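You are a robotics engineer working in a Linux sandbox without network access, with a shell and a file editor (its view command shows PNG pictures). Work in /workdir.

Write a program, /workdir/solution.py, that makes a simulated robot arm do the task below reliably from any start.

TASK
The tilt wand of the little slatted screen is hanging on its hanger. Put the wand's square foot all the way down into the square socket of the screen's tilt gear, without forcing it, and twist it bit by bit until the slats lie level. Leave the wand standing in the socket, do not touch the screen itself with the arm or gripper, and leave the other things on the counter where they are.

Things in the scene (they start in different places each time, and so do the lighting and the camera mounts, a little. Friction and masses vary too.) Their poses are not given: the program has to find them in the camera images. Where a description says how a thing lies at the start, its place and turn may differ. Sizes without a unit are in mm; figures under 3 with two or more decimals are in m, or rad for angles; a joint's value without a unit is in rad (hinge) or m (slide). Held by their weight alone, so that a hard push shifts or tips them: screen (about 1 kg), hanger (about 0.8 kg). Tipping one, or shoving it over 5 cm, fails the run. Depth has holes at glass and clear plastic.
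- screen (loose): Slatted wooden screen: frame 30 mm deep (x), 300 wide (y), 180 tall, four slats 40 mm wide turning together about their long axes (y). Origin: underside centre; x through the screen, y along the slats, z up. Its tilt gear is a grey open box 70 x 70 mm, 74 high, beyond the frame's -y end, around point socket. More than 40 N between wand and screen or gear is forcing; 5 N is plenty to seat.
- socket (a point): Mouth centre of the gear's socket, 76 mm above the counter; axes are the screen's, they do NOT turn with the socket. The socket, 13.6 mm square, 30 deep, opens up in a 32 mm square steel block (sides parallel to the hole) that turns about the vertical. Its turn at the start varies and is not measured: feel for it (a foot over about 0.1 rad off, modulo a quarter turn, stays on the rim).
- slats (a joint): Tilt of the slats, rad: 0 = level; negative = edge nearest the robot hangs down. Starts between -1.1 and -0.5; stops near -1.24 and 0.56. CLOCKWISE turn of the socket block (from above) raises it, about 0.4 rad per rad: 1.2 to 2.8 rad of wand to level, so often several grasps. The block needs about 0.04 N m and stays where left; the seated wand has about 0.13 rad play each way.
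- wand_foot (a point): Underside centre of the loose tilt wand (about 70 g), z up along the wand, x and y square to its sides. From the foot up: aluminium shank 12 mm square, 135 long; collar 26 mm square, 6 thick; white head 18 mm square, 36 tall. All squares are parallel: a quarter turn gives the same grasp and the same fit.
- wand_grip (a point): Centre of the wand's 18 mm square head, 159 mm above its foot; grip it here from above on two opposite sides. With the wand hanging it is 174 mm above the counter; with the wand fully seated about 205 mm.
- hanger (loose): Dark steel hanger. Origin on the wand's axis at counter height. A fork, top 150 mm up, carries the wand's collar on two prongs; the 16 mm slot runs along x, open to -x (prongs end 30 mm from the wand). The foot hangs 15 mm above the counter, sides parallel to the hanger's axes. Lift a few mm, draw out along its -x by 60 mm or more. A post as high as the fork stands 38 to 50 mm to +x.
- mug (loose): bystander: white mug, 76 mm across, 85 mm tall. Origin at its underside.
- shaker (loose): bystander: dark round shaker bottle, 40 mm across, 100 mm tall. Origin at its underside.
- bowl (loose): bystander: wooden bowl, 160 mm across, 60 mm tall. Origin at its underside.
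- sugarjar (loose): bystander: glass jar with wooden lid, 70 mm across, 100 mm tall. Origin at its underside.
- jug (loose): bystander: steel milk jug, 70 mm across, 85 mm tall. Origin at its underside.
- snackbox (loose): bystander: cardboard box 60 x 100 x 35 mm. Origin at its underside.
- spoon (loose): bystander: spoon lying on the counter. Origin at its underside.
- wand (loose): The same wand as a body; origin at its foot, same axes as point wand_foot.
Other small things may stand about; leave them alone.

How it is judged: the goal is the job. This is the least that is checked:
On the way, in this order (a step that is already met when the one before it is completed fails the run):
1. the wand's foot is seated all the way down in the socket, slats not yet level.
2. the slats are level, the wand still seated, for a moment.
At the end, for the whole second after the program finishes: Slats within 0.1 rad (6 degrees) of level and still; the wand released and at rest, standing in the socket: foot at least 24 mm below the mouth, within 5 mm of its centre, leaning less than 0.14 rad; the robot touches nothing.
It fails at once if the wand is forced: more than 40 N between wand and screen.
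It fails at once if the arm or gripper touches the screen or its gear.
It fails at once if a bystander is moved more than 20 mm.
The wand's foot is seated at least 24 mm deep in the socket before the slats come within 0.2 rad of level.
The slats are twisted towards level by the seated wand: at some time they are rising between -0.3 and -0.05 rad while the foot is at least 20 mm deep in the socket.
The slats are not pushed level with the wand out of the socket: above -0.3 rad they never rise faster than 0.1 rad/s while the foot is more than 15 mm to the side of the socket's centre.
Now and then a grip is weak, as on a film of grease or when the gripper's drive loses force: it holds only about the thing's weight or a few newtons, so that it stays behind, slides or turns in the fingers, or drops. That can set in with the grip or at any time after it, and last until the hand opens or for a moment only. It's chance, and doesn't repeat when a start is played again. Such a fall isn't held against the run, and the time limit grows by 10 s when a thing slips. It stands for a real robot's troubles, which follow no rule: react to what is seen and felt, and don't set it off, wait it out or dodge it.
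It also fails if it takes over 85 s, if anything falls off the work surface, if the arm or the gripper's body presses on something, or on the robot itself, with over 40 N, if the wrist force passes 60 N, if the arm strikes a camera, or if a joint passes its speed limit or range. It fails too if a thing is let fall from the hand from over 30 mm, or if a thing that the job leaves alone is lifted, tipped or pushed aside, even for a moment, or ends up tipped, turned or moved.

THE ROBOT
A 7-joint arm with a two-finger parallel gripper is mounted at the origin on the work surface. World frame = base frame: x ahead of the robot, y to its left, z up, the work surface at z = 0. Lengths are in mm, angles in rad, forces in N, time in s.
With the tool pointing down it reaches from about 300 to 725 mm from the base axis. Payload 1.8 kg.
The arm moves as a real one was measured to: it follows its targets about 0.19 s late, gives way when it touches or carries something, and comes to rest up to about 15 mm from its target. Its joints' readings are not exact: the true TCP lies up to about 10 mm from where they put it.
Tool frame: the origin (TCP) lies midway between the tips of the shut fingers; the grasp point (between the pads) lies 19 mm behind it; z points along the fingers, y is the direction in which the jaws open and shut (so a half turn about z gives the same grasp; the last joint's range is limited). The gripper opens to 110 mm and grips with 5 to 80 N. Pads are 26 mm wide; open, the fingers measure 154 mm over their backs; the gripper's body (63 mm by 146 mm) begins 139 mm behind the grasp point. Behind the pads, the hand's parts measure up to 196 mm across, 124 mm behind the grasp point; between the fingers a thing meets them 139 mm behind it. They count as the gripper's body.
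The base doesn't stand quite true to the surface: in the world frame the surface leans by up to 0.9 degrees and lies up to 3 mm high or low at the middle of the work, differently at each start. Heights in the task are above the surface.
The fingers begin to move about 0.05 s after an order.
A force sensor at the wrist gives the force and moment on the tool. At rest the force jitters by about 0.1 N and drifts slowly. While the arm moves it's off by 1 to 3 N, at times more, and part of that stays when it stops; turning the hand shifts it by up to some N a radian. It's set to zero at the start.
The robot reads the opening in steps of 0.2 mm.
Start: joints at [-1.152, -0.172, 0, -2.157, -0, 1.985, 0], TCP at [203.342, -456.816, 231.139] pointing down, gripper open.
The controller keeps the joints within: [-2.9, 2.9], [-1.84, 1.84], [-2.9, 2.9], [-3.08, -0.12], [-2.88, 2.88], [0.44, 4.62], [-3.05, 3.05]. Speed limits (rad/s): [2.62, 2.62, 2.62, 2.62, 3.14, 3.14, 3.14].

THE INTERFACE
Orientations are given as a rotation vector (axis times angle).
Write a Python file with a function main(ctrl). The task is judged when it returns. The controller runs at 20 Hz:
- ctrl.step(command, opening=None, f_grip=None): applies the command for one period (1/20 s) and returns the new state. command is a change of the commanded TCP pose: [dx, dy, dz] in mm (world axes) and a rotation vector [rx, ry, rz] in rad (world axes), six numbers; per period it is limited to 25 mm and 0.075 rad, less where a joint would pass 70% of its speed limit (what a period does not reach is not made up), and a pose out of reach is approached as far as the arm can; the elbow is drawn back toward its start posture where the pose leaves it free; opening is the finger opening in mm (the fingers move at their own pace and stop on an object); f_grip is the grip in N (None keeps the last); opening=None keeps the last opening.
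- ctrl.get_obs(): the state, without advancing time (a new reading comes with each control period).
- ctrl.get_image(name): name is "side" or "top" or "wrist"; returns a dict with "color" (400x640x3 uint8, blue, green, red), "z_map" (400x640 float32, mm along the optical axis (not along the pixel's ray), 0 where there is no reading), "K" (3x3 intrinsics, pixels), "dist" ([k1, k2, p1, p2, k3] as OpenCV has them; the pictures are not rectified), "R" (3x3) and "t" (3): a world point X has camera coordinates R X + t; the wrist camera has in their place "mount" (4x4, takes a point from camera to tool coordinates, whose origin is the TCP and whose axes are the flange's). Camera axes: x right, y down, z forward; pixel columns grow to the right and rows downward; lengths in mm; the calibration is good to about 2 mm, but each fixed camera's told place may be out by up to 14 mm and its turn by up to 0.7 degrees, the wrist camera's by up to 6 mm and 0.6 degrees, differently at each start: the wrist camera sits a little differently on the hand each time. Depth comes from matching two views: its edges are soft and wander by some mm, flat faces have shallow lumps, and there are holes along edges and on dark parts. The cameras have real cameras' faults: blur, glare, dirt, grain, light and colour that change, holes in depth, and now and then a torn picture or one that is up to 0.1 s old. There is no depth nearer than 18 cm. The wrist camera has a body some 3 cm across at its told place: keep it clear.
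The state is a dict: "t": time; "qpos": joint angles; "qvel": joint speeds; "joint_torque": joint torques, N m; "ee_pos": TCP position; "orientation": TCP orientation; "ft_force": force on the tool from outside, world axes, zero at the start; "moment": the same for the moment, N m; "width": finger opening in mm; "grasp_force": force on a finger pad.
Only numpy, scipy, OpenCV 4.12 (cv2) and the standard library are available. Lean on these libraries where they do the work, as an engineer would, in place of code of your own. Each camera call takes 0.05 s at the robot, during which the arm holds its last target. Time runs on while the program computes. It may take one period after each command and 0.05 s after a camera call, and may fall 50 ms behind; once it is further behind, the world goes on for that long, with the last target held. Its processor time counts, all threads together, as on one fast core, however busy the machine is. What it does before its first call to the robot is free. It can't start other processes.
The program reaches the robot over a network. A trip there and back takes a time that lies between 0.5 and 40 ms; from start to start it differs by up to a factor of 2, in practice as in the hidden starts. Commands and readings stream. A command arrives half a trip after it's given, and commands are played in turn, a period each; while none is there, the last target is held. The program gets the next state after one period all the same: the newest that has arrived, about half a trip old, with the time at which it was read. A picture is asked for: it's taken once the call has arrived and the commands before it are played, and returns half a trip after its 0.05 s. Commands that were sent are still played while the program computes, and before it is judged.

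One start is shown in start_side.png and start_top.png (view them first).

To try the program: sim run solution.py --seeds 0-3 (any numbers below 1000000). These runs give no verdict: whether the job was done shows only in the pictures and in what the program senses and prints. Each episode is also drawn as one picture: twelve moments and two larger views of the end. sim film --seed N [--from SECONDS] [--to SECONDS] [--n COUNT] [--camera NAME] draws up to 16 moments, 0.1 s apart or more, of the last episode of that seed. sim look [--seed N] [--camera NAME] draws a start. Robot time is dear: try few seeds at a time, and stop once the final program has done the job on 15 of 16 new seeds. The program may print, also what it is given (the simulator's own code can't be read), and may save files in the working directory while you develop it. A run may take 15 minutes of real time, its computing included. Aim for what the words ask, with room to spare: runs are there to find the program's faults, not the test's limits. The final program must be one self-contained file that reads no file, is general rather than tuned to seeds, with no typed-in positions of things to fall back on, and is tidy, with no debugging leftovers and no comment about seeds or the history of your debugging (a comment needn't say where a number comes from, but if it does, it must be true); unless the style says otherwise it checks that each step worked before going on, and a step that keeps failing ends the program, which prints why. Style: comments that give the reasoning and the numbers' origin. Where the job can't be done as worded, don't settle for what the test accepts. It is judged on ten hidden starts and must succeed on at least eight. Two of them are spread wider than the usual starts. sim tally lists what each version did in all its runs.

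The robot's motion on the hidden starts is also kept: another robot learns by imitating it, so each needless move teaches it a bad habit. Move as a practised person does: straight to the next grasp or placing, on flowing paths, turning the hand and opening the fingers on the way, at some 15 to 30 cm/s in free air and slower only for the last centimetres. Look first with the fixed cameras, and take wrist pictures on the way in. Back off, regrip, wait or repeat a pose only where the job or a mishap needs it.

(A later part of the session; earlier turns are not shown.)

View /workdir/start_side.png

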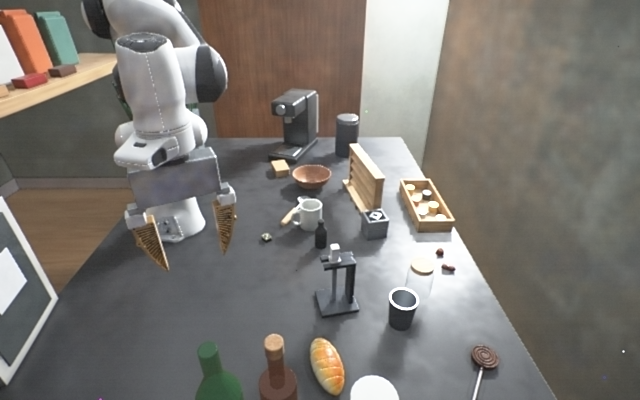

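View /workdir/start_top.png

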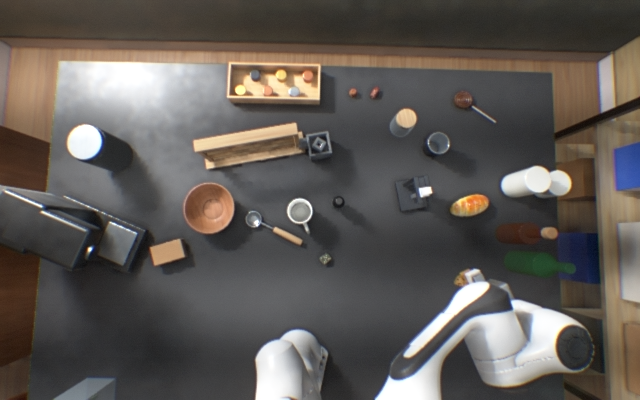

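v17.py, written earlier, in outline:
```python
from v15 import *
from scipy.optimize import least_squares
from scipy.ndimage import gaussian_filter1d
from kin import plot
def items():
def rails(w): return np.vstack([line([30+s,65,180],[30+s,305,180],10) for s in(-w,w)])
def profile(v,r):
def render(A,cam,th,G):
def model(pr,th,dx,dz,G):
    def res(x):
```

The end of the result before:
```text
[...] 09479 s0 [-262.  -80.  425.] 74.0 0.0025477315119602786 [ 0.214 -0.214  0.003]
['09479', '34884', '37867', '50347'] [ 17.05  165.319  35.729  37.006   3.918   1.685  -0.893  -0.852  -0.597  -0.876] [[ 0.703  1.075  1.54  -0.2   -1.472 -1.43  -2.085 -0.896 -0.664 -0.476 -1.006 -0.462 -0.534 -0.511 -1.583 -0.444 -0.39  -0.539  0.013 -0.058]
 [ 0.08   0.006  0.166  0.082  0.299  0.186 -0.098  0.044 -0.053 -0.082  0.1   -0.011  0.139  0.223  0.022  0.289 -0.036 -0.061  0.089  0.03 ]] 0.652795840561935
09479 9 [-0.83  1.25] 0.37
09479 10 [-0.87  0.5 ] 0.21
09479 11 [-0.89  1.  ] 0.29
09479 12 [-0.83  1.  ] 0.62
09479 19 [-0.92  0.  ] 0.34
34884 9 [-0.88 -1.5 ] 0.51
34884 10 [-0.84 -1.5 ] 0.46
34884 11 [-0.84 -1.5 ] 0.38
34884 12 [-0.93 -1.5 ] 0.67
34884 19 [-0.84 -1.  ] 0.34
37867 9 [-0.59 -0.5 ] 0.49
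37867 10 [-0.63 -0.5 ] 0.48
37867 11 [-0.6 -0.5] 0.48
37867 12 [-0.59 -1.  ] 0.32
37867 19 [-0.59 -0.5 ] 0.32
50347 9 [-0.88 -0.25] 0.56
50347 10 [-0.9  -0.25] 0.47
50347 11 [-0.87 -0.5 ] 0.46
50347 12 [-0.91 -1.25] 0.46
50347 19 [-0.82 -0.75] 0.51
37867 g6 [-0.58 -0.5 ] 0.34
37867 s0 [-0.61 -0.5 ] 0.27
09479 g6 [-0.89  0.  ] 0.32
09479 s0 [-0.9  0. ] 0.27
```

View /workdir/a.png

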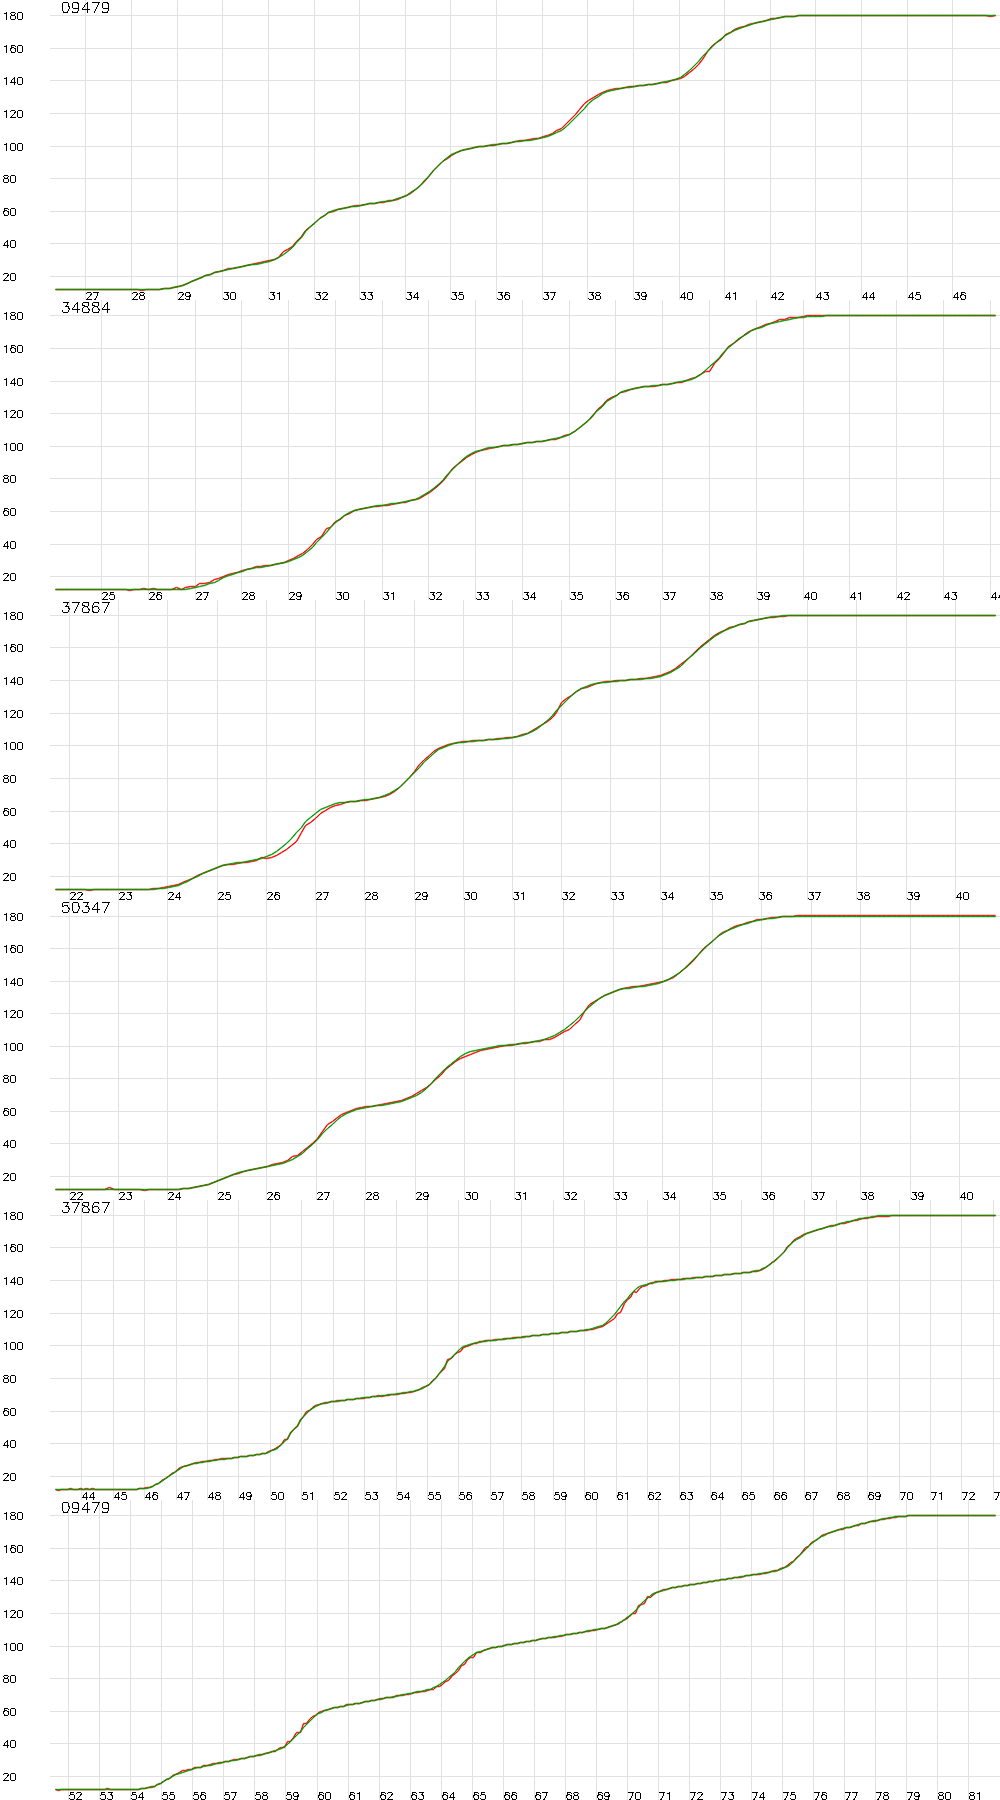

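```bash
cd /workdir; sed -i 's/rails(16.5)/rails(17)/' v17.py; cat > v18.py <<'E'
from v17 import *
D=[]
for tag,i,v,g in items():
    r=locate_socket(v,g)[0];pr=profile(v,r);pr['tag']=tag;pr['i']=i;D.append(pr)
def W(p,sa):
    z=np.interp(p['A'],p['A'][p['n']>3],p['z'][p['n']>3]);sl=np.gradient(gaussian_filter1d(z,2))/BIN*p['dal']
    return (p['n']>3)/np.hypot(.3,sa*sl)
tags=sorted({p['tag'] for p in D});U=[p for p in D if p['i']!=9]
for p in U:p['w']=W(p,.4)
def res(x):
    G=np.r_[x[:6],20];return np.concatenate([(model(p,x[6+tags.index(p['tag'])],*x[10+2*j:12+2*j],G)-p['z'])*p['w'] for j,p in enumerate(U)])
x0=np.r_[17,166,36,37,4,1.7,-.9,-.85,-.6,-.87,np.zeros(2*len(U))]
def jac(x):
    h=np.r_[.2,.5,.2,.1,.3,.1,[.02]*4,[.2]*(2*len(U))];return np.array([(res(x+d)-res(x-d))/(2*d.sum()) for d in np.diag(h)]).T
s=least_squares(res,x0,jac,loss='soft_l1',max_nfev=20);print(tags,s.x[:10],s.x[10:].reshape(-1,2).T,np.std(s.fun))
G=[17,166,36,37,4,1.7,20]
for p in D:
    TH=np.arange(-1.1,-.45,.01);DX=np.arange(-2.5,2.6,.25);R=np.array([[model(p,th,dx,0,G)-p['z'] for dx in DX] for th in TH]);out=[]
    for sa in(.15,.4,1):
      w=W(p,sa)
      for off in(0,1):
        r=R-off*((R*w*w).sum(-1)/(w*w).sum())[...,None];c=np.sqrt(1+(r*w)**2).mean(-1);k=np.unravel_index(c.argmin(),c.shape);out.append(TH[k[0]])
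    print(p['tag'],p['i'],np.round(out,2),DX[k[1]],c.min().round(2))
E
python3 v18.py
```

```text
['09479', '34884', '37867', '50347'] [ 17.142 165.429  35.599  37.011   3.868   1.688  -0.868  -0.844  -0.576  -0.872] [[ 1.414  1.21   1.667 -0.708 -1.072 -1.307 -1.272 -1.01  -0.768 -0.615 -1.028 -0.818 -0.332 -0.568 -0.703 -0.629 -0.601 -0.846 -0.563 -0.552]
 [ 0.084 -0.022  0.087  0.097  0.357  0.167  0.091  0.122 -0.07  -0.092  0.005 -0.018  0.227  0.249  0.211  0.236 -0.039 -0.086  0.095  0.117]] 0.647403922878179
09479 9 [-0.9  -0.91 -0.92 -0.91 -0.92 -0.91] 0.0 1.04
09479 10 [-0.87 -0.87 -0.87 -0.88 -0.88 -0.88] 1.5 1.04
09479 11 [-0.9 -0.9 -0.9 -0.9 -0.9 -0.9] 1.5 1.04
09479 12 [-0.84 -0.82 -0.85 -0.83 -0.85 -0.84] 1.5 1.11
09479 19 [-0.95 -0.95 -0.94 -0.95 -0.94 -0.93] -0.25 1.05
34884 9 [-0.9  -0.91 -0.9  -0.91 -0.9  -0.89] -1.0 1.1
34884 10 [-0.86 -0.87 -0.86 -0.88 -0.86 -0.86] -1.0 1.09
34884 11 [-0.87 -0.87 -0.87 -0.87 -0.87 -0.88] -1.0 1.06
34884 12 [-0.88 -0.88 -0.88 -0.88 -0.88 -0.88] -1.0 1.11
34884 19 [-0.87 -0.87 -0.87 -0.88 -0.87 -0.88] -0.75 1.07
37867 9 [-0.62 -0.62 -0.62 -0.6  -0.61 -0.6 ] -0.5 1.05
37867 10 [-0.63 -0.65 -0.62 -0.62 -0.62 -0.61] -0.5 1.1
37867 11 [-0.63 -0.63 -0.63 -0.62 -0.61 -0.6 ] -0.5 1.05
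37867 12 [-0.62 -0.62 -0.62 -0.62 -0.62 -0.62] -0.75 1.05
37867 19 [-0.62 -0.62 -0.6  -0.6  -0.6  -0.6 ] -0.75 1.02
50347 9 [-0.91 -0.91 -0.91 -0.91 -0.91 -0.92] 0.0 1.17
50347 10 [-0.9  -0.91 -0.9  -0.91 -0.9  -0.91] 0.0 1.14
50347 11 [-0.89 -0.9  -0.9  -0.9  -0.9  -0.91] -0.25 1.12
50347 12 [-0.91 -0.92 -0.91 -0.92 -0.91 -0.93] -0.25 1.16
50347 19 [-0.85 -0.86 -0.87 -0.86 -0.87 -0.87] -0.75 1.08
37867 g6 [-0.59 -0.59 -0.59 -0.59 -0.59 -0.59] -0.5 1.03
37867 s0 [-0.62 -0.61 -0.62 -0.61 -0.62 -0.61] -0.75 1.05
09479 g6 [-0.92 -0.93 -0.92 -0.93 -0.92 -0.91] -0.25 1.02
09479 s0 [-0.93 -0.93 -0.91 -0.91 -0.91 -0.92] -0.25 1.06
```

```bash
cd /workdir; cat > solution.py <<'E'
"""Take the tilt wand off its hanger, seat it in the screen's gear and twist the slats level."""
import cv2
import numpy as np
from scipy.ndimage import gaussian_filter1d
from scipy.spatial.transform import Rotation as Rot

cv2.setNumThreads(1)

DT = 0.05
QUARTER = np.pi / 2

WAND_LENGTH = 177
HANGING = 15
MOUTH, SEATED = 76, 46
RATIO, PLAY = 0.4, 0.13
SOCKET_AT = np.array([-30.0, -210.0])
GRIP_DEPTH, GRIP_FORCE = 30, 40


class Failure(Exception):
    pass


class Slipped(Exception):
    pass


# ---------------------------------------------------------------- geometry

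def wrap(angle, period=QUARTER):
    return (angle + period / 2) % period - period / 2


def heading(yaw):
    return np.array([np.cos(yaw), np.sin(yaw), 0.0])


def frame(rotation, origin):
    T = np.eye(4)
    T[:3, :3], T[:3, 3] = rotation, origin
    return T


def planar(x, y, yaw, z=0.0):
    c, s = np.cos(yaw), np.sin(yaw)
    return frame([[c, -s, 0], [s, c, 0], [0, 0, 1]], [x, y, z])


def apply(T, points):
    return np.asarray(points) @ T[:3, :3].T + T[:3, 3]


def lean(up):
    axis = np.array([-up[1], up[0], 0.0])
    size = np.linalg.norm(axis)
    return Rot.from_rotvec(axis * np.arctan2(size, up[2]) / max(size, 1e-12))


def rotation(pose):
    return Rot.from_rotvec([pose[4], pose[5], 0]) * Rot.from_euler("xz", [np.pi, pose[3]])


def as_pose(T, yaw_near):
    tilt = lean(-T[:3, 2])
    x = tilt.inv().apply(T[:3, 0])
    yaw = yaw_near + wrap(np.arctan2(x[1], x[0]) - yaw_near, 2 * np.pi)
    return np.r_[T[:3, 3], yaw, tilt.as_rotvec()[:2]]


def difference(a, b):
    return np.r_[b[0] - a[0], (b[1] * a[1].inv()).as_rotvec()]


def line(a, b, pieces=1):
    knots = np.linspace(a, b, pieces + 1)
    return np.stack([knots[:-1], knots[1:]], axis=1)


def square(side, z, pieces=2):
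    corners = np.c_[np.array([[-1, -1], [1, -1], [1, 1], [-1, 1]]) * side / 2, [z] * 4]
    return np.vstack([line(a, b, pieces) for a, b in zip(corners, np.roll(corners, -1, axis=0))])


def long_axis(points):
    centre, (a, b), angle = cv2.minAreaRect(np.ascontiguousarray(points[:, :2], np.float32))
    if b > a:
        a, b, angle = b, a, angle + 90
    return np.array(centre), a, b, np.radians(angle)


# ---------------------------------------------------------------- the arm

DH = [(0, 333, 0), (0, 0, -1), (0, 316, 1), (82.5, 0, 1), (-82.5, 384, -1), (0, 0, 1), (88, 0, 1)]
FLANGE, TCP = 107.0, 348.3
STIFFNESS = np.diag([40.0, 30, 50, 25, 35, 25, 10]), np.diag([400.0] * 3 + [15] * 3)
DAMPING = np.diag([4.0, 6, 5, 5, 3, 2, 1]), np.diag([37.0] * 3 + [2] * 3)
INERTIA = np.diag([0.2, 0.4, 0.2, 0.1, 0.1, 0.1, 0.08]), np.diag([4.0] * 3 + [0.02] * 3)
FRICTION = 0.93 * np.array([0, 1.05, 0, 0.97, 1.25, 0.62, 0.40])
SAG = np.array([0, -0.9, 0, 0.57, 0, 0, 0])


def jacobians(q):
    T, axes, origins = np.eye(4), [], []
    for (a, d, twist), angle in zip(DH, q):
        ca, sa, c, s = 1 - abs(twist), twist, np.cos(angle), np.sin(angle)
        T = T @ [[c, -s, 0, a], [s * ca, c * ca, -sa, -sa * d], [s * sa, c * sa, ca, ca * d], [0, 0, 0, 1]]
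        axes.append(T[:3, 2])
        origins.append(T[:3, 3])
    axes, origins = np.array(axes), np.array(origins)
    return [np.vstack([np.cross(axes, origins[-1] + reach * axes[-1] - origins).T / unit, axes.T])
            for reach, unit in ((TCP, 1), (FLANGE, 1000))]


class Arm:
    def __init__(self, ctrl):
        self.ctrl, self.obs = ctrl, ctrl.get_obs()
        self.goal = as_pose(self.hand, 0.0)
        self.ref, self.rate = self.goal.copy(), np.zeros(6)
        self.strokes = []
        self.sent = self.ref[:3], rotation(self.ref)
        self.trail = [self.sent] * 3
        self.speed, self.slip, self.trim = np.zeros(7), np.zeros(7), np.zeros(7)
        self.error = np.zeros(6)
        self.opening, self.grip = None, GRIP_FORCE
        self.stiff = True
        self.holding = False

    @property
    def hand(self):
        return frame(Rot.from_rotvec(self.obs["orientation"]).as_matrix(), self.obs["ee_pos"])

    @property
    def left(self):
        return max([total - done for _, done, total in self.strokes], default=0.0)

    def aim(self, goal, least=0.3, speed=280.0):
        change = goal - self.goal
        seconds = max(least, 1.875 * np.linalg.norm(change[:3]) / speed, 1.875 * np.linalg.norm(change[3:]) / 1.35)
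        self.strokes.append((change, 0.0, seconds))
        self.goal = np.array(goal, float)

    def shift(self, offset, least=0.3, speed=280.0):
        self.aim(self.goal + np.r_[offset, 0, 0, 0], least, speed)

    def brake(self, seconds):
        change = self.rate * 2 * seconds / 1.875
        self.strokes, self.goal = [(change, seconds, 2 * seconds)], self.ref + change / 2

    def tick(self):
        self.strokes = [(d, done + DT, total) for d, done, total in self.strokes if done + DT < total - 1e-6]
        ref = self.goal.copy()
        for d, done, total in self.strokes:
            s = done / total
            ref -= d * (1 - s ** 3 * (10 - 15 * s + 6 * s * s))
        self.ref, self.rate = ref, (ref - self.ref) / DT
        wanted = ref[:3], rotation(ref)

        J, J_flange = jacobians(self.obs["qpos"])
        K, D, M = (joint + J_flange.T @ tool @ J_flange for joint, tool in (STIFFNESS, DAMPING, INERTIA))
        inverse = np.linalg.pinv(J)
        speed = inverse @ difference(self.trail[-1], wanted) / DT
        self.error = difference((self.obs["ee_pos"], Rot.from_rotvec(self.obs["orientation"])), self.trail[0])
        error = inverse @ self.error * self.stiff
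        self.slip = np.clip(self.slip + (0.4 * speed + error) / 5e-4, -1, 1)
        self.trim = self.trim + 2.0 * DT * K @ error * min(1, 2e-3 / (np.abs(error).max() + 1e-9))
        torque = D @ speed + M @ (speed - self.speed) / DT + FRICTION * self.slip + SAG + self.trim + 0.3 * K @ error
        lead = J @ np.linalg.solve(K, torque)
        step = difference(self.sent, (wanted[0] + lead[:3], Rot.from_rotvec(lead[3:]) * wanted[1]))
        step /= max(1, np.linalg.norm(step[:3]) / 24, np.linalg.norm(step[3:]) / 0.074,
                    np.abs(inverse @ step).max() / 0.085)
        self.obs = self.ctrl.step(step, opening=self.opening, f_grip=self.grip)
        self.sent = self.sent[0] + step[:3], Rot.from_rotvec(step[3:]) * self.sent[1]
        self.trail, self.speed = self.trail[1:] + [wanted], speed
        if self.holding and self.obs["width"] < 8:
            raise Slipped("the wand has left the fingers")

    def run(self, left=0.0):
        while self.left > left + 1e-6:
            self.tick()

    def wait(self, seconds):
        for _ in range(round(seconds / DT)):
            self.tick()

    def picture(self, name):
        before, t = self.hand, self.obs["t"]
        image = self.ctrl.get_image(name)
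        self.obs = self.ctrl.get_obs()
        self.trail = self.trail[1:] + self.trail[-1:]
        share = np.clip(1 - 0.055 / max(self.obs["t"] - t, DT), 0, 1)
        move = np.linalg.inv(before) @ self.hand
        turn = Rot.from_rotvec(share * Rot.from_matrix(move[:3, :3]).as_rotvec())
        return image, before @ frame(turn.as_matrix(), share * move[:3, 3])


# ---------------------------------------------------------------- seeing

class View:
    rays = {}

    def __init__(self, image, pose):
        self.K, self.dist, self.pose = image["K"], image["dist"], pose
        depth = image["z_map"]
        key = self.K.tobytes()
        if key not in self.rays:
            h, w = depth.shape
            grid = np.dstack(np.meshgrid(np.arange(w), np.arange(h))).astype(np.float32)
            xy = cv2.undistortPoints(grid.reshape(-1, 1, 2), self.K, self.dist)
            self.rays[key] = np.dstack([xy.reshape(h, w, 2), np.ones((h, w), np.float32)])
        self.cloud, self.valid = self.rays[key] * depth[..., None], depth > 0
        self.color = cv2.GaussianBlur(image["color"].astype(np.float32), (0, 0), 0.7)
        self.clear = np.ones(depth.shape, np.uint8)

    def points(self, pose, step=1, everything=False):
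        keep = self.valid if everything else self.valid & (self.clear > 0)
        P = cv2.transform(self.cloud[::step, ::step], pose[:3])
        return P.reshape(-1, 3).compress(keep[::step, ::step].ravel(), axis=0)

    def project(self, pose, points):
        C = apply(np.linalg.inv(pose), points)
        uv = cv2.projectPoints(C.reshape(-1, 3), np.zeros(3), np.zeros(3), self.K, self.dist)[0]
        return uv.reshape(*C.shape[:-1], 2)

    def hide(self, pose, corners):
        cv2.fillConvexPoly(self.clear, cv2.convexHull(self.project(pose, corners).astype(np.int32)), 0)

    def find_counter(self):
        P = self.points(self.pose, 5)
        P = P[(np.abs(P[:, 2]) < 45) & (np.hypot(P[:, 0], P[:, 1]) < 900)]
        if len(P) < 300:
            return False
        A = np.c_[P[:, :2], np.ones(len(P))]
        c = np.array([0, 0, np.percentile(P[:, 2], 35)])
        for tolerance in (15, 8, 4, 2.5, 2.5):
            near = np.abs(A @ c - P[:, 2]) < tolerance
            c = np.linalg.lstsq(A[near], P[near, 2], rcond=None)[0]
        self.counter = frame(lean([-c[0], -c[1], 1]).as_matrix(), [0, 0, c[2]])
        self.above = np.linalg.inv(self.counter) @ self.pose
        return True


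def fit_edges(views, pose, model, guess, spans, masked=True):
    view = views[-1]
    x, spans = np.array(guess, float), np.array(spans, float)
    along = np.linspace(0.1, 0.9, 10)[:, None, None]
    steps = np.linspace(-1, 1, 15 if len(x) < 4 else 9)
    grid = np.stack(np.meshgrid(*[steps] * len(x)), axis=-1).reshape(-1, len(x)).astype(np.float32)
    backgrounds = []
    for scale in (1, 0.3, 0.1):
        uv = view.project(pose, np.array([model(*t) for t in np.vstack([x, x + np.diag(spans * scale)])]))
        a, b = uv[0, :, 0], uv[0, :, 1]
        length = np.linalg.norm(b - a, axis=1)
        normal = (b - a)[:, ::-1] * [1, -1] / length[:, None]
        shift = ((uv[1:] - uv[0]).mean(axis=2) * normal).sum(axis=2)
        half = int(4 * np.abs(shift).sum(axis=0).max()) + 8
        offsets = np.arange(-half, half + 1) / 4
        centres = a + along * (b - a)
        taps = (centres[:, :, None] + offsets[:, None] * normal[:, None]).astype(np.float32)
        merit = 0
        for v in views:
            strip = cv2.remap(v.color, taps.reshape(-1, len(offsets), 2), None, cv2.INTER_LINEAR)
            profile = strip.reshape(*taps.shape[:3], 3).mean(axis=0)
            merit += np.sqrt(np.linalg.norm(profile[:, 4:] - profile[:, :-4], axis=2))
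        if masked:
            length *= cv2.remap(view.clear, centres.astype(np.float32), None, cv2.INTER_NEAREST).all(axis=0)
        merit *= length[:, None]
        columns = grid @ (4 * shift).astype(np.float32) + np.float32(half - 2)
        low = columns.astype(int)
        part = columns - low
        low += np.arange(len(a)) * merit.shape[1]
        score = (merit.take(low) * (1 - part) + merit.take(low + 1) * part).sum(axis=1)
        x = x + grid[score.argmax()] * spans * scale
        backgrounds.append(np.median(merit, axis=1).sum())
    return x, score.max() / max(backgrounds[0], 1e-6)


def survey(view):
    P = cv2.transform(view.cloud, view.above[:3])
    tall = view.valid & (P[..., 2] > 130) & (P[..., 2] < 215)
    count, labels, stats, _ = cv2.connectedComponentsWithStats(
        cv2.morphologyEx(np.uint8(tall), cv2.MORPH_CLOSE, np.ones((3, 3), np.uint8)))
    labels, tall_points = labels[tall], P[tall]
    hangers, screens = [], []
    for label in np.flatnonzero(stats[1:, cv2.CC_STAT_AREA] > 80) + 1:
        Q = tall_points[labels == label]
        centre, length, width, angle = long_axis(Q)
        if not 250 < np.linalg.norm(centre) < 900:
            continue
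        middle, high, top = np.percentile(Q[:, 2], [50, 88, 98])
        size = np.array([length, width, middle, top])
        hangers.append((np.linalg.norm((size - [74, 42, 151, 188]) / [10, 8, 6, 8]),
                        np.r_[Q[Q[:, 2] >= high, :2].mean(axis=0), angle]))
        centre, _, _, angle = long_axis(Q[Q[:, 2] >= middle - 8])
        screens.append((np.linalg.norm((size - [307, 46, 175, 184]) / [15, 12, 6, 8]),
                        np.r_[centre, wrap(angle - QUARTER, np.pi)]))
    if not hangers:
        return None
    (misfit_h, hanger), (misfit_s, screen) = (min(found, key=lambda f: f[0]) for found in (hangers, screens))
    if max(misfit_h, misfit_s) > 5:
        return None
    return hanger, np.r_[apply(planar(*screen), [*SOCKET_AT, 0])[:2], screen[2]]


def mount_error(view, mount, width):
    P = view.points(mount)
    P = P[(P[:, 2] < -12) & (np.abs(P[:, 0]) < 25) & (np.abs(np.abs(P[:, 1]) - width / 2) < 30)]
    left, right = P[P[:, 1] < 0], P[P[:, 1] > 0]
    if min(len(left), len(right)) < 100:
        return None
    guess = [np.percentile(right[:, 0], 70) - 12.5, (np.percentile(left[:, 1], 70) + np.percentile(right[:, 1], 10)) / 2, 0]
    edges = np.vstack([line([x0, y, z0], [x1, y, z1], 2) for y in (-width / 2, width / 2)
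                       for x0, z0, x1, z1 in ((-12, 0, 12, 0), (-13, -2, -13, -30), (13, -2, 13, -30))])
    error, sharpness = fit_edges([view], mount, lambda *d: edges + d, guess, [3, 3, 7])
    return error if sharpness > 1.8 else None


def find_head(P, near, height, reach):
    top = P[(np.abs(P[:, 2] - height) < 6) & (np.linalg.norm(P[:, :2] - near, axis=1) < reach), :2]
    if len(top) < 30:
        return None
    top = top[np.linalg.norm(top - np.median(top, axis=0), axis=1) < 16]
    return top.mean(axis=0) if len(top) >= 30 else None


def locate_hanging(view, near):
    P = view.points(view.above, 2)
    P = P[P[:, 2] > 140]
    head = find_head(P, near[:2], HANGING + WAND_LENGTH, 60)
    if head is None:
        return None
    fork = P[np.abs(P[:, 2] - 150) < 4, :2] - head
    fork = fork[np.linalg.norm(fork, axis=1) < 75]
    if len(fork) < 100:
        return None
    yaws = np.arange(-np.pi, np.pi, 0.03)
    x, y = fork @ [np.cos(yaws), np.sin(yaws)], np.abs(fork @ [-np.sin(yaws), np.cos(yaws)])
    inside = np.clip(np.minimum(22 - y, 40 - np.abs(x - 10)), -3, 3) - 6 * ((x < -14) & (y < 6))
    edges = np.vstack([line([-30, -22, 150], [50, -22, 150], 4), line([-30, 22, 150], [50, 22, 150], 4),
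                       square(26, 156), square(18, 192)])
    guess = [*head, yaws[inside.sum(axis=0).argmax()]]
    return fit_edges([view], view.above, lambda *p: apply(planar(*p), edges), guess, [3, 3, 0.09])[0]


BLOCK_EDGES = np.vstack([square(32, MOUTH, 3), square(13.6, MOUTH, 1)])
BOX_EDGES = np.vstack([square(70, 74, 3), square(58, 74, 3)])


def locate_gear(view, near):
    P = apply(np.linalg.inv(planar(*near[:3])), view.points(view.above, 2))
    P = P[(np.abs(P[:, :2]) < 80).all(axis=1)]
    tops, floor = P[np.abs(P[:, 2] - 75) < 6, :2], P[P[:, 2] < 55, :2]
    if len(tops) < 100:
        return None
    tops_map, floor_map = (np.histogram2d(*Q.T, bins=80, range=[[-80, 80]] * 2)[0] for Q in (tops, floor))
    r = np.abs(np.arange(-40, 41, 2))
    ring, radius = np.maximum.outer(r, r), np.hypot.outer(r, r)
    template = (1.0 * (((ring > 29) & (ring < 35)) | ((radius > 9) & (radius < 16)))
                - ((radius > 22) & (ring < 27)) - 0.5 * (ring > 37))
    match = cv2.matchTemplate(np.float32(tops_map - 0.5 * floor_map), np.float32(template), cv2.TM_CCOEFF_NORMED)
    if match.max() < 0.25:
        return None
    centre = (np.array(np.unravel_index(match.argmax(), match.shape)) - 19.5) * 2
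    d = (tops - centre) @ [1, 1j]
    d = d[(np.abs(d) > 15) & (np.abs(d) < 23)]
    block = near[2] + np.angle(-np.sum((d / np.abs(d)) ** 4)) / 4

    def edges(x, y, box, turn):
        return np.vstack([apply(planar(x, y, box), BOX_EDGES), apply(planar(x, y, turn), BLOCK_EDGES)])

    guess = [*apply(planar(*near[:3]), [*centre, 0])[:2], near[2], block]
    gear, sharpness = fit_edges([view], view.above, edges, guess, [3, 3, 0.07, 0.2])
    print('   gear', gear.round(3), round(sharpness, 2), round(match.max(), 2))
    return gear if sharpness > 1.5 else None


def slat_profiles(angles, camera, tilts):
    c, s = np.cos(tilts)[:, None], np.sin(tilts)[:, None]
    slope = np.tan(angles)
    x_at = lambda z: camera[0] + slope * (camera[2] - z)
    fixed = np.where(x_at(180) > -17, 180, np.where(x_at(166) > -17, camera[2] + (17 + camera[0]) / slope, 12))
    heights = np.tile(fixed, (len(tilts), 1))
    for axis in 35.7 + 37 * np.arange(4):
        x = x_at(axis)
        for nx, nz, offset, tx, tz, half in ((s, c, 2, c, -s, 20), (-c, s, 20, s, c, 2)):
            z = (offset - nx * x) / (nz - nx * slope + 1e-9)
            hit = np.abs(tx * (x - slope * z) + tz * z) <= half
            heights = np.maximum(heights, np.where(hit, axis + z, 0))
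    return heights


def slat_tilt(view, gear):
    BIN = 0.001
    T = np.linalg.inv(planar(*gear[:3]) @ planar(*-SOCKET_AT, 0)) @ view.above
    P = view.points(T)
    P = P[(np.abs(P[:, 1]) < 120) & (np.abs(P[:, 0] + 12) < 35) & (P[:, 2] < 190)].astype(float)
    if len(P) < 1500 or T[0, 3] > -70:
        return None
    middle = P[:, 1].mean()

    def profile(skew):
        camera = T[:3, 3] + [skew * (T[1, 3] - middle), 0, 0]
        angles = np.arange(np.arctan2(-26 - camera[0], camera[2] - 12), np.arctan2(-camera[0], camera[2] - 180), BIN)
        seen = np.arctan2(P[:, 0] + skew * (P[:, 1] - middle) - camera[0], camera[2] - P[:, 2])
        bins = np.round((seen - angles[0]) / BIN).astype(int)
        keep = (bins >= 0) & (bins < len(angles))
        bins, z = bins[keep], P[keep, 2]
        count = np.bincount(bins, minlength=len(angles))
        mean = np.bincount(bins, z, len(angles)) / np.maximum(count, 1)
        return np.abs(z - mean[bins]).mean(), camera, angles, mean, count

    _, camera, angles, heights, count = min(map(profile, np.linspace(-0.024, 0.024, 9)), key=lambda p: p[0])
    good = count > 5
    if good.mean() < 0.6:
        return None
    pixel = 0.0023 / BIN
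    heights = np.interp(angles, angles[good], heights[good])
    weight = good / np.hypot(0.3, 0.4 * pixel * np.gradient(gaussian_filter1d(heights, 2)))
    fine = angles[0] + np.arange(3 * len(angles)) * BIN / 3

    def best(tilts, shifts):
        models = np.array([slat_profiles(fine, camera + [dx, 0, 0], tilts) for dx in shifts])
        miss = gaussian_filter1d(models, 1.7 * pixel * 3, mode="nearest", truncate=3)[..., ::3] - heights
        miss -= np.clip(miss @ weight ** 2 / np.sum(weight ** 2), -0.7, 0.7)[..., None]
        cost = np.sqrt(1 + (miss * weight) ** 2).mean(axis=-1)
        i, j = np.unravel_index(cost.argmin(), cost.shape)
        return tilts[j], shifts[i], cost[i, j]

    tilt, dx, _ = best(np.arange(-1.25, 0.6, 0.1), np.arange(-3.0, 3.1))
    tilt, dx, cost = best(tilt + np.linspace(-0.1, 0.1, 21), dx + np.linspace(-0.7, 0.7, 5))
    print('   slats', round(tilt, 3), round(dx, 2), round(cost, 2), len(P), camera.round())
    return tilt if cost < 1.6 else None


def in_hand(top, collar_x, foot_x, foot_y, yaw):
    foot = np.array([foot_x, foot_y, top + WAND_LENGTH])
    down = foot - [collar_x, 0, top + 36]
    return frame((lean(down) * Rot.from_euler("xz", [np.pi, yaw])).as_matrix(), foot)


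WAND_EDGES = np.vstack([line([6, -6, 0], [6, 6, 0]), line([6, -6, 0], [-6, -6, 0]),
                        line([6, 6, 0], [6, 6, 80], 3), line([6, -6, 0], [6, -6, 80], 3),
                        line([-6, -6, 0], [-6, -6, 50], 2), line([13, -8, 135], [13, 8, 135], 2)])


def head_top(view, mount):
    P = view.points(mount, everything=True)
    z = P[(np.abs(P[:, 0]) < 6) & (np.abs(P[:, 1]) < 5) & (P[:, 2] < 5), 2]
    return float(np.median(z)) if len(z) > 40 else None


# ---------------------------------------------------------------- the job

class Job:
    def __init__(self, ctrl):
        self.arm = Arm(ctrl)
        self.mount = self.counter = self.hanger = self.gear = self.held = None
        self.tilt = None
        self.top, self.grip_views = -GRIP_DEPTH, []

    def look(self):
        for _ in range(3):
            image, hand = self.arm.picture("wrist")
            view = View(image, hand @ self.mount)
            for side in (-1, 1):
                view.hide(self.mount, [[x, side * (self.arm.obs["width"] / 2 + y), z] for x in (-16, 16)
                                       for y, z in ((-2, 3), (5, 3), (26, -60), (40, -120), (-2, -120))])
            if self.arm.holding and self.held is not None:
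                for side, low, high in ((15, 0, 135), (29, 133, WAND_LENGTH)):
                    view.hide(self.mount, apply(self.held, np.vstack([square(side, z, 1)[:, 0] for z in (low, high)])))
            if view.find_counter():
                self.counter = view.counter
                return view
        raise Failure("the wrist camera shows no counter")

    def see(self, what, finder):
        for _ in range(4):
            found = finder(self.look())
            if found is not None:
                return found
            self.arm.wait(0.15)
        raise Failure(f"cannot see {what}")

    def over(self, x, y, z, yaw):
        return as_pose(self.counter @ planar(x, y, yaw, z) @ np.diag([1, -1, -1, 1]), yaw)

    def foot_at(self, x, y, z, yaw):
        return as_pose(self.counter @ planar(x, y, yaw, z) @ np.linalg.inv(self.held), yaw)

    def foot(self):
        return (np.linalg.inv(self.counter) @ self.arm.hand @ self.held)[:3, 3]

    def viewpoint(self, z):
        x, y, _ = apply(planar(*self.gear[:3]), [-130, -20, 0])
        return self.over(x, y, z, self.gear[2] - 1.0)

    def lowest_yaw(self):
        return np.arctan2(self.gear[1], self.gear[0]) - 2.9

    def prepare(self):
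        for _ in range(5):
            image, _ = self.arm.picture("top")
            view = View(image, np.linalg.inv(frame(image["R"], image["t"])))
            found = view.find_counter() and survey(view)
            if found:
                break
        else:
            raise Failure("the top camera does not show the hanger and the screen")
        self.hanger, self.gear = found
        self.counter = view.counter
        for _ in range(5):
            image, _ = self.arm.picture("wrist")
            error = mount_error(View(image, image["mount"]), image["mount"], self.arm.obs["width"])
            if error is not None:
                self.mount = frame(np.eye(3), -error) @ image["mount"]
                print('   survey', self.hanger.round(2), self.gear.round(2), 'mount', error.round(1))
                return
        raise Failure("the wrist camera does not show the fingertips")

    def close(self):
        arm = self.arm
        arm.opening, arm.grip = 0, GRIP_FORCE
        for _ in range(16):
            arm.tick()
            if arm.obs["width"] < 27 and arm.obs["grasp_force"] > 0.5 * GRIP_FORCE:
                break
        else:
            raise Slipped("the grip is empty or weak")
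        arm.holding, self.grip_views = True, []

    def open(self):
        self.arm.holding, self.arm.opening, self.held = False, 50, None
        self.arm.wait(0.2)

    def watch_grip(self, view):
        top = head_top(view, self.mount)
        if top is None:
            return
        if abs(top - self.top) > 1.5:
            print('   top moved', self.top, top)
            self.grip_views = []
        self.top = top
        self.grip_views = self.grip_views[-5:] + [view]

    def measure_grip(self):
        fit, sharpness = fit_edges(self.grip_views, self.mount, lambda *p: apply(in_hand(self.top, *p), WAND_EDGES),
                                   [0, 0, 0, 0], [4, 5, 3, 0.2], masked=False)
        print('   held', round(self.top, 1), fit.round(2), round(sharpness, 2), len(self.grip_views))
        self.held = in_hand(self.top, *fit)

    def take_from_hanger(self):
        arm = self.arm
        top = HANGING + WAND_LENGTH
        yaw = -1.0 + wrap(self.hanger[2] + 1.0)
        arm.opening = 60
        arm.aim(self.over(*(np.r_[self.hanger[:2], top + 50] - 20 * heading(yaw)), yaw), speed=330)
        arm.run(0.25)
        for z, seconds, left in ((top + 10, 0.7, 0.1), (top - GRIP_DEPTH, 0.6, 0)):
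            self.hanger = self.see("the wand on its hanger", lambda v: locate_hanging(v, self.hanger))
            print('   hanger', self.hanger.round(2))
            yaw += wrap(self.hanger[2] - yaw)
            arm.aim(self.over(*self.hanger[:2], z, yaw), seconds)
            arm.run(left)
        arm.tick()
        self.close()
        arm.shift([0, 0, 9], 0.35)
        arm.run()
        arm.tick()
        self.top = -GRIP_DEPTH
        self.watch_grip(self.look())
        if self.top > -GRIP_DEPTH + 5:
            raise Slipped("the wand stayed on the hanger")

    def carry(self):
        arm = self.arm
        height = 125 + WAND_LENGTH - GRIP_DEPTH
        arm.shift(-75 * heading(self.hanger[2]), 0.9)
        arm.aim(np.r_[arm.goal[:2], self.over(*arm.goal[:2], height, 0)[2], arm.goal[3:]], 1.1)
        arm.run(0.5)
        self.grip_views = []
        self.watch_grip(self.look())
        arm.aim(self.viewpoint(height), 1.0)
        arm.run(arm.left / 2)
        self.watch_grip(self.look())
        arm.run(0.3)
        self.read_slats(2)

    def read_slats(self, wanted):
        tilts = []
        for _ in range(wanted + 4):
            view = self.look()
            if self.arm.holding:
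                self.watch_grip(view)
            gear = locate_gear(view, self.gear)
            self.arm.tick()
            tilt = None if gear is None else slat_tilt(view, gear)
            self.arm.tick()
            if tilt is not None:
                self.gear = gear
                tilts.append(tilt)
                if len(tilts) >= wanted and (len(tilts) > 2 or np.ptp(tilts) < 0.05):
                    break
        if not tilts:
            raise Failure("cannot see the slats")
        self.tilt = float(np.median(tilts))

    def track_gear(self):
        def finder(view):
            self.watch_grip(view)
            return locate_gear(view, self.gear)
        gear = self.see("the socket", finder)
        gear[3] = self.gear[3] + wrap(gear[3] - self.gear[3])
        self.gear = gear

    def choose_quarter(self):
        turn = self.tilt / RATIO
        low = max(self.lowest_yaw() - min(turn, 0) + PLAY, self.arm.goal[3] - QUARTER / 2)
        self.gear[3] = low + (self.gear[3] - low) % QUARTER

    def push(self, zero):
        return self.arm.obs["ft_force"][2] - zero

    def seat(self):
        arm = self.arm
        self.measure_grip()
        self.choose_quarter()
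        arm.shift([0, 0, 0])
        goal = self.foot_at(*self.gear[:2], MOUTH + 22, self.gear[3])
        arm.aim(np.r_[goal[:2], arm.goal[2], goal[3:]], 1.1)
        arm.run(0.8)
        arm.aim(goal, 0.8)
        arm.run(0.1)
        self.track_gear()
        for offset in [(0, 0), (0, 0), (1.2, 0), (-1.2, 0), (0, 1.2), (0, -1.2), (2.4, 0), (-2.4, 0)]:
            offset = apply(planar(0, 0, self.gear[3]), [*offset, 0])[:2]
            arm.aim(self.foot_at(*(self.gear[:2] + offset), MOUTH + 4, self.gear[3]), 0.5)
            arm.run()
            arm.wait(0.1)
            self.track_gear()
            spot = self.gear[:2] + offset
            print('   hover miss', (self.foot()[:2] - spot).round(2), round(arm.obs['t'], 2))
            arm.aim(self.foot_at(*spot, MOUTH + 3, self.gear[3]), 0.2)
            forces = []
            for n in range(24):
                arm.tick()
                forces.append(arm.obs["ft_force"][2])
                if n >= 3 and np.linalg.norm(self.foot()[:2] - spot) < 0.4:
                    break
            zero, trim = np.mean(forces), arm.trim
            print('   go', (self.foot()[:2] - spot).round(2), n)
            arm.aim(self.foot_at(*spot, MOUTH - 7, self.gear[3]), 0.6)
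            while arm.left > 0 and self.push(zero) < 3 and self.foot()[2] > MOUTH - 2.5:
                arm.tick()
            for _ in range(4):
                if self.foot()[2] > MOUTH - 2.5 and self.push(zero) < 3:
                    arm.tick()
            print('   entry', (self.foot() - [*spot, MOUTH]).round(2), round(self.push(zero), 1), round(arm.obs['t'], 2))
            arm.trim = trim
            if self.foot()[2] <= MOUTH - 2.5:
                break
            arm.brake(DT)
        else:
            raise Failure("the foot does not enter the socket")
        arm.stiff = False
        arm.aim(self.foot_at(*spot, SEATED - 4, self.gear[3]), 0.9)
        arm.run()
        for _ in range(30):
            if self.push(zero) > 3.5:
                break
            arm.shift([0, 0, -0.4], DT)
            arm.tick()
        self.track_gear()
        print('   seated', (self.foot() - [*self.gear[:2], SEATED]).round(2), round(self.push(zero), 1), round(arm.obs['t'], 2))
        if self.foot()[2] > SEATED + 3:
            raise Failure("the foot does not go all the way down")

    def twist(self):
        arm = self.arm
        start = self.gear[3]
        turn = self.tilt / RATIO
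        target = start + turn
        axis = self.counter @ planar(*self.gear[:2], 0)

        def turn_hand(angle):
            hand = frame(rotation(arm.goal).as_matrix(), arm.goal[:3])
            goal = as_pose(axis @ planar(0, 0, angle) @ np.linalg.inv(axis) @ hand, arm.goal[3] + angle)
            arm.aim(goal, 0.4)
            arm.run()
            arm.wait(0.1)

        turn_hand(turn + np.sign(turn) * PLAY)
        self.gear[3] = target
        self.track_gear()
        print('   twisted', round(target - self.gear[3], 3), round(arm.obs['t'], 2))
        self.measure_grip()

    def withdraw(self):
        arm = self.arm
        self.open()
        arm.stiff = True
        arm.shift([0, 0, 60], 0.7)
        arm.run(0.3)
        arm.aim(self.viewpoint(265), 1.0)
        arm.run(0.15)
        self.read_slats(2)

    def run(self):
        self.prepare()
        self.take_from_hanger()
        self.carry()
        self.seat()
        self.twist()
        self.withdraw()
        self.arm.run()
        print(f"slats at {self.tilt:.3f} rad")


def main(ctrl):
    try:
        Job(ctrl).run()
    except (Failure, Slipped) as reason:
        print(f"stopped: {reason}")
E
cat > truth.py <<'E'

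# dev only: an oblique look after the job, for an independent slat reading
_run=Job.run
def _run2(self):
    _run(self); a=self.arm; print('done at',a.obs['t'])
    x,y,_=apply(planar(*self.gear[:3]),[-95,190,0]); g=self.over(x,y,215,self.gear[2]); g[4:]+=Rot.from_euler('z',self.gear[2]).apply([0,-.8,0])[:2]
    a.opening=110; a.aim(g,speed=200); a.run(); a.wait(.3); self.look(); self.look()
Job.run=_run2
E
cat > go.sh <<'E'
#!/bin/bash
# go.sh prefix seeds [extra dev files]
p=$1; s=$2; shift 2
(cat solution.py "$@"; echo "_PREFIX='$p'"; cat rec.py) > run.py; sim run run.py --seeds $s | grep -v drawn
E
chmod +x go.sh; ./go.sh d1 0-3 truth.py
```

```text
seed 0: ran (18.59 s)
  peaks (forces smoothed over 0.04 s; joint_speed as a share of its limit): {'wrist_N': 5.58, 'joint_speed': 0.47}
  printed:
       survey [ 530.47 -338.16    3.12] [ 6.2176e+02 -3.8150e+01  9.0000e-02] mount [-4.3  1.3 -3. ]
       hanger [ 5.2990e+02 -3.5383e+02 -5.0000e-02]
       hanger [ 5.2971e+02 -3.5148e+02 -6.0000e-02]
       gear [ 6.2103e+02 -4.9496e+01  7.0000e-02 -8.7000e-02] 1.75 0.52
       slats -0.58 -1.0 1.19 14431 [-140. -301.  488.]
       gear [ 6.20823e+02 -4.98980e+01  6.50000e-02 -9.10000e-02] 2.42 0.51
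       slats -0.58 0.0 1.24 16564 [-137. -287.  489.]
       held -31.4 [ 2.    1.88 -0.9   0.  ] 2.79 4
       gear [ 6.19855e+02 -4.59940e+01  6.50000e-02 -9.30000e-02] 2.14 0.54
       gear [ 6.20293e+02 -4.52860e+01  6.50000e-02 -1.03000e-01] 2.84 0.55
       hover miss [-1.08 -0.36] 8.62
       go [-0.16  0.3 ] 5
       entry [ 0.08 -0.53 -2.57] 0.3 9.38
       gear [ 6.2028e+02 -4.4953e+01  6.8000e-02 -1.0100e-01] 2.79 0.52
       seated [ 1.39 -1.41 -0.19] 4.3 10.36
       gear [ 6.21346e+02 -4.64080e+01  6.80000e-02  7.40000e-02] 2.92 0.54
       twisted -0.054 12.73
       held -31.6 [ 2.    2.12 -0.52  0.  ] 1.88 6
       gear [ 6.21362e+02 -4.85370e+01  6.30000e-02  4.80000e-02] 1.46 0.43
       gear [ 6.21887e+02 -4.88370e+01  6.80000e-02  6.30000e-02] 2.16 0.47
       slats -0.02 -0.65 1.27 11519 [-147. -292.  488.]
       gear [ 6.21541e+02 -4.85210e+01  6.80000e-02  7.60000e-02] 2.39 0.46
       slats -0.01 -0.35 1.31 11452 [-146. -293.  483.]
    slats at -0.015 rad
    done at 14.775
    tag 37867
seed 1: ran (22.53 s)
  peaks (forces smoothed over 0.04 s; joint_speed as a share of its limit): {'wrist_N': 5.79, 'joint_speed': 0.45}
  printed:
       survey [ 540.32 -276.37    3.  ] [ 6.3564e+02 -1.7320e+01 -6.0000e-02] mount [-3.2 -4.  -2. ]
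       hanger [ 5.5330e+02 -3.0892e+02 -1.5000e-01]
       hanger [ 5.5428e+02 -3.0684e+02 -1.9000e-01]
       top moved -30 -32.45718002319336
       gear [ 6.4928e+02 -5.0141e+01 -9.6000e-02  4.6600e-01] 1.81 0.5
       slats -0.91 -0.3 1.17 15428 [-162. -289.  487.]
       gear [ 6.49205e+02 -5.07070e+01 -9.60000e-02  4.96000e-01] 2.68 0.5
       slats -0.88 -0.65 1.16 18189 [-158. -271.  487.]
       held -32.7 [ 0.1   0.75  0.22 -0.06] 2.53 4
       gear [ 6.48721e+02 -4.76250e+01 -1.01000e-01  4.94000e-01] 2.03 0.51
       gear [ 6.48802e+02 -4.72800e+01 -1.01000e-01  5.05000e-01] 2.23 0.5
       hover miss [-0.16 -0.6 ] 9.72
       go [ 0.22 -0.  ] 4
       entry [ 1.   -1.5  -0.44] 5.2 10.37
       gear [ 6.48681e+02 -4.69740e+01 -1.01000e-01  4.88000e-01] 2.26 0.53
       hover miss [ 0.61 -1.52] 11.04
       go [ 0.33 -0.16] 10
       entry [ 0.78  0.26 -3.94] -0.1 12.09
       gear [ 6.48687e+02 -4.64780e+01 -9.90000e-02  4.84000e-01] 2.36 0.5
       seated [ 1.36 -0.99  0.21] 4.3 13.22
       gear [ 6.49632e+02 -4.61070e+01 -9.80000e-02 -1.93000e-01] 3.07 0.55
       twisted 0.01 16.71
       held -32.6 [ 0.3   4.38  2.02 -0.02] 1.84 6
       gear [ 6.49885e+02 -4.95650e+01 -1.01000e-01 -2.10000e-01] 1.81 0.42
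       slats 0.02 0.35 1.35 8214 [-150. -299.  489.]
       gear [ 6.50029e+02 -4.96860e+01 -1.01000e-01 -2.08000e-01] 2.35 0.43
       slats 0.05 0.65 1.35 10127 [-153. -298.  487.]
    slats at 0.035 rad
    done at 18.7167
    tag 09479
seed 2: ran (19.42 s)
  peaks (forces smoothed over 0.04 s; joint_speed as a share of its limit): {'wrist_N': 6.19, 'joint_speed': 0.45}
  printed:
       survey [ 424.9  -402.44    2.2 ] [ 6.1674e+02 -1.2311e+02 -1.7000e-01] mount [-4.8  1.2  0.5]
       hanger [ 405.71 -419.51   -1.06]
       hanger [ 412.3  -415.64   -1.07]
       top moved -30 -31.956024169921875
       gear [ 6.06794e+02 -1.42973e+02 -1.93000e-01  3.53000e-01] 1.8 0.51
       slats -0.86 -0.65 1.17 16145 [-135. -299.  488.]
       gear [ 6.06609e+02 -1.43171e+02 -1.98000e-01  3.28000e-01] 2.55 0.52
       slats -0.87 0.35 1.14 17595 [-130. -280.  487.]
       held -31.9 [-0.7   0.    0.75 -0.  ] 2.69 4
       gear [ 6.09784e+02 -1.39309e+02 -1.93000e-01  3.31000e-01] 2.25 0.52
       gear [ 6.10194e+02 -1.38736e+02 -1.98000e-01  3.37000e-01] 2.51 0.53
       hover miss [-0.31 -0.41] 8.65
       go [0.23 0.01] 3
       entry [ 0.06 -0.86 -2.61] 0.1 9.3
       gear [ 6.10160e+02 -1.37858e+02 -1.94000e-01  3.34000e-01] 2.82 0.52
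       seated [ 0.67 -1.5   0.34] 4.4 10.28
       gear [ 6.08173e+02 -1.36159e+02 -1.89000e-01 -1.96000e-01] 2.83 0.55
       twisted -0.061 13.67
       held -32.2 [-0.6  -0.75  0.3   0.  ] 2.11 6
       gear [ 6.08302e+02 -1.42323e+02 -2.00000e-01 -2.12000e-01] 1.62 0.45
       slats 0.0 -1.0 1.29 8878 [-143. -296.  494.]
       gear [ 6.08206e+02 -1.42292e+02 -1.94000e-01 -2.13000e-01] 2.23 0.47
       slats -0.01 -0.65 1.34 11755 [-147. -295.  492.]
    slats at -0.005 rad
    done at 15.5833
    tag 50347
seed 3: ran (11.68 s)
  peaks (forces smoothed over 0.04 s; joint_speed as a share of its limit): {'wrist_N': 16.03, 'joint_speed': 0.39}
  printed:
       survey [ 409.41 -350.12    2.4 ] [ 6.2633e+02 -1.8994e+02  1.0000e-02] mount [-0.7 -0.1 -3.7]
       hanger [ 400.15 -355.57   -0.73]
       hanger [ 404.63 -352.26   -0.72]
       top moved -30 -31.965538024902344
       gear [ 6.33702e+02 -1.96816e+02  7.00000e-03  5.30000e-01] 2.21 0.43
       slats -0.87 0.0 1.13 15272 [-171. -311.  489.]
       gear [ 6.33420e+02 -1.97084e+02  7.00000e-03  5.21000e-01] 2.29 0.49
       slats -0.87 0.0 1.17 15499 [-156. -300.  488.]
       held -31.9 [-0.1   0.38 -0.3   0.01] 3.37 4
       gear [ 6.33150e+02 -1.93566e+02  1.00000e-03  5.35000e-01] 2.21 0.53
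       gear [ 6.33649e+02 -1.93317e+02  1.00000e-03  5.24000e-01] 2.26 0.52
       hover miss [-0.49  0.48] 8.32
       go [ 0.33 -0.14] 9
       entry [ 1.51  0.04 -2.75] 2.3 9.37
       top moved -31.76895523071289 -37.32060623168945
       gear [ 6.33397e+02 -1.92319e+02  1.00000e-03  5.18000e-01] 2.38 0.5
       seated [ 8.21 -4.86 24.25] 16.2 10.37
    stopped: the foot does not go all the way down
    tag 34884
4 run
```

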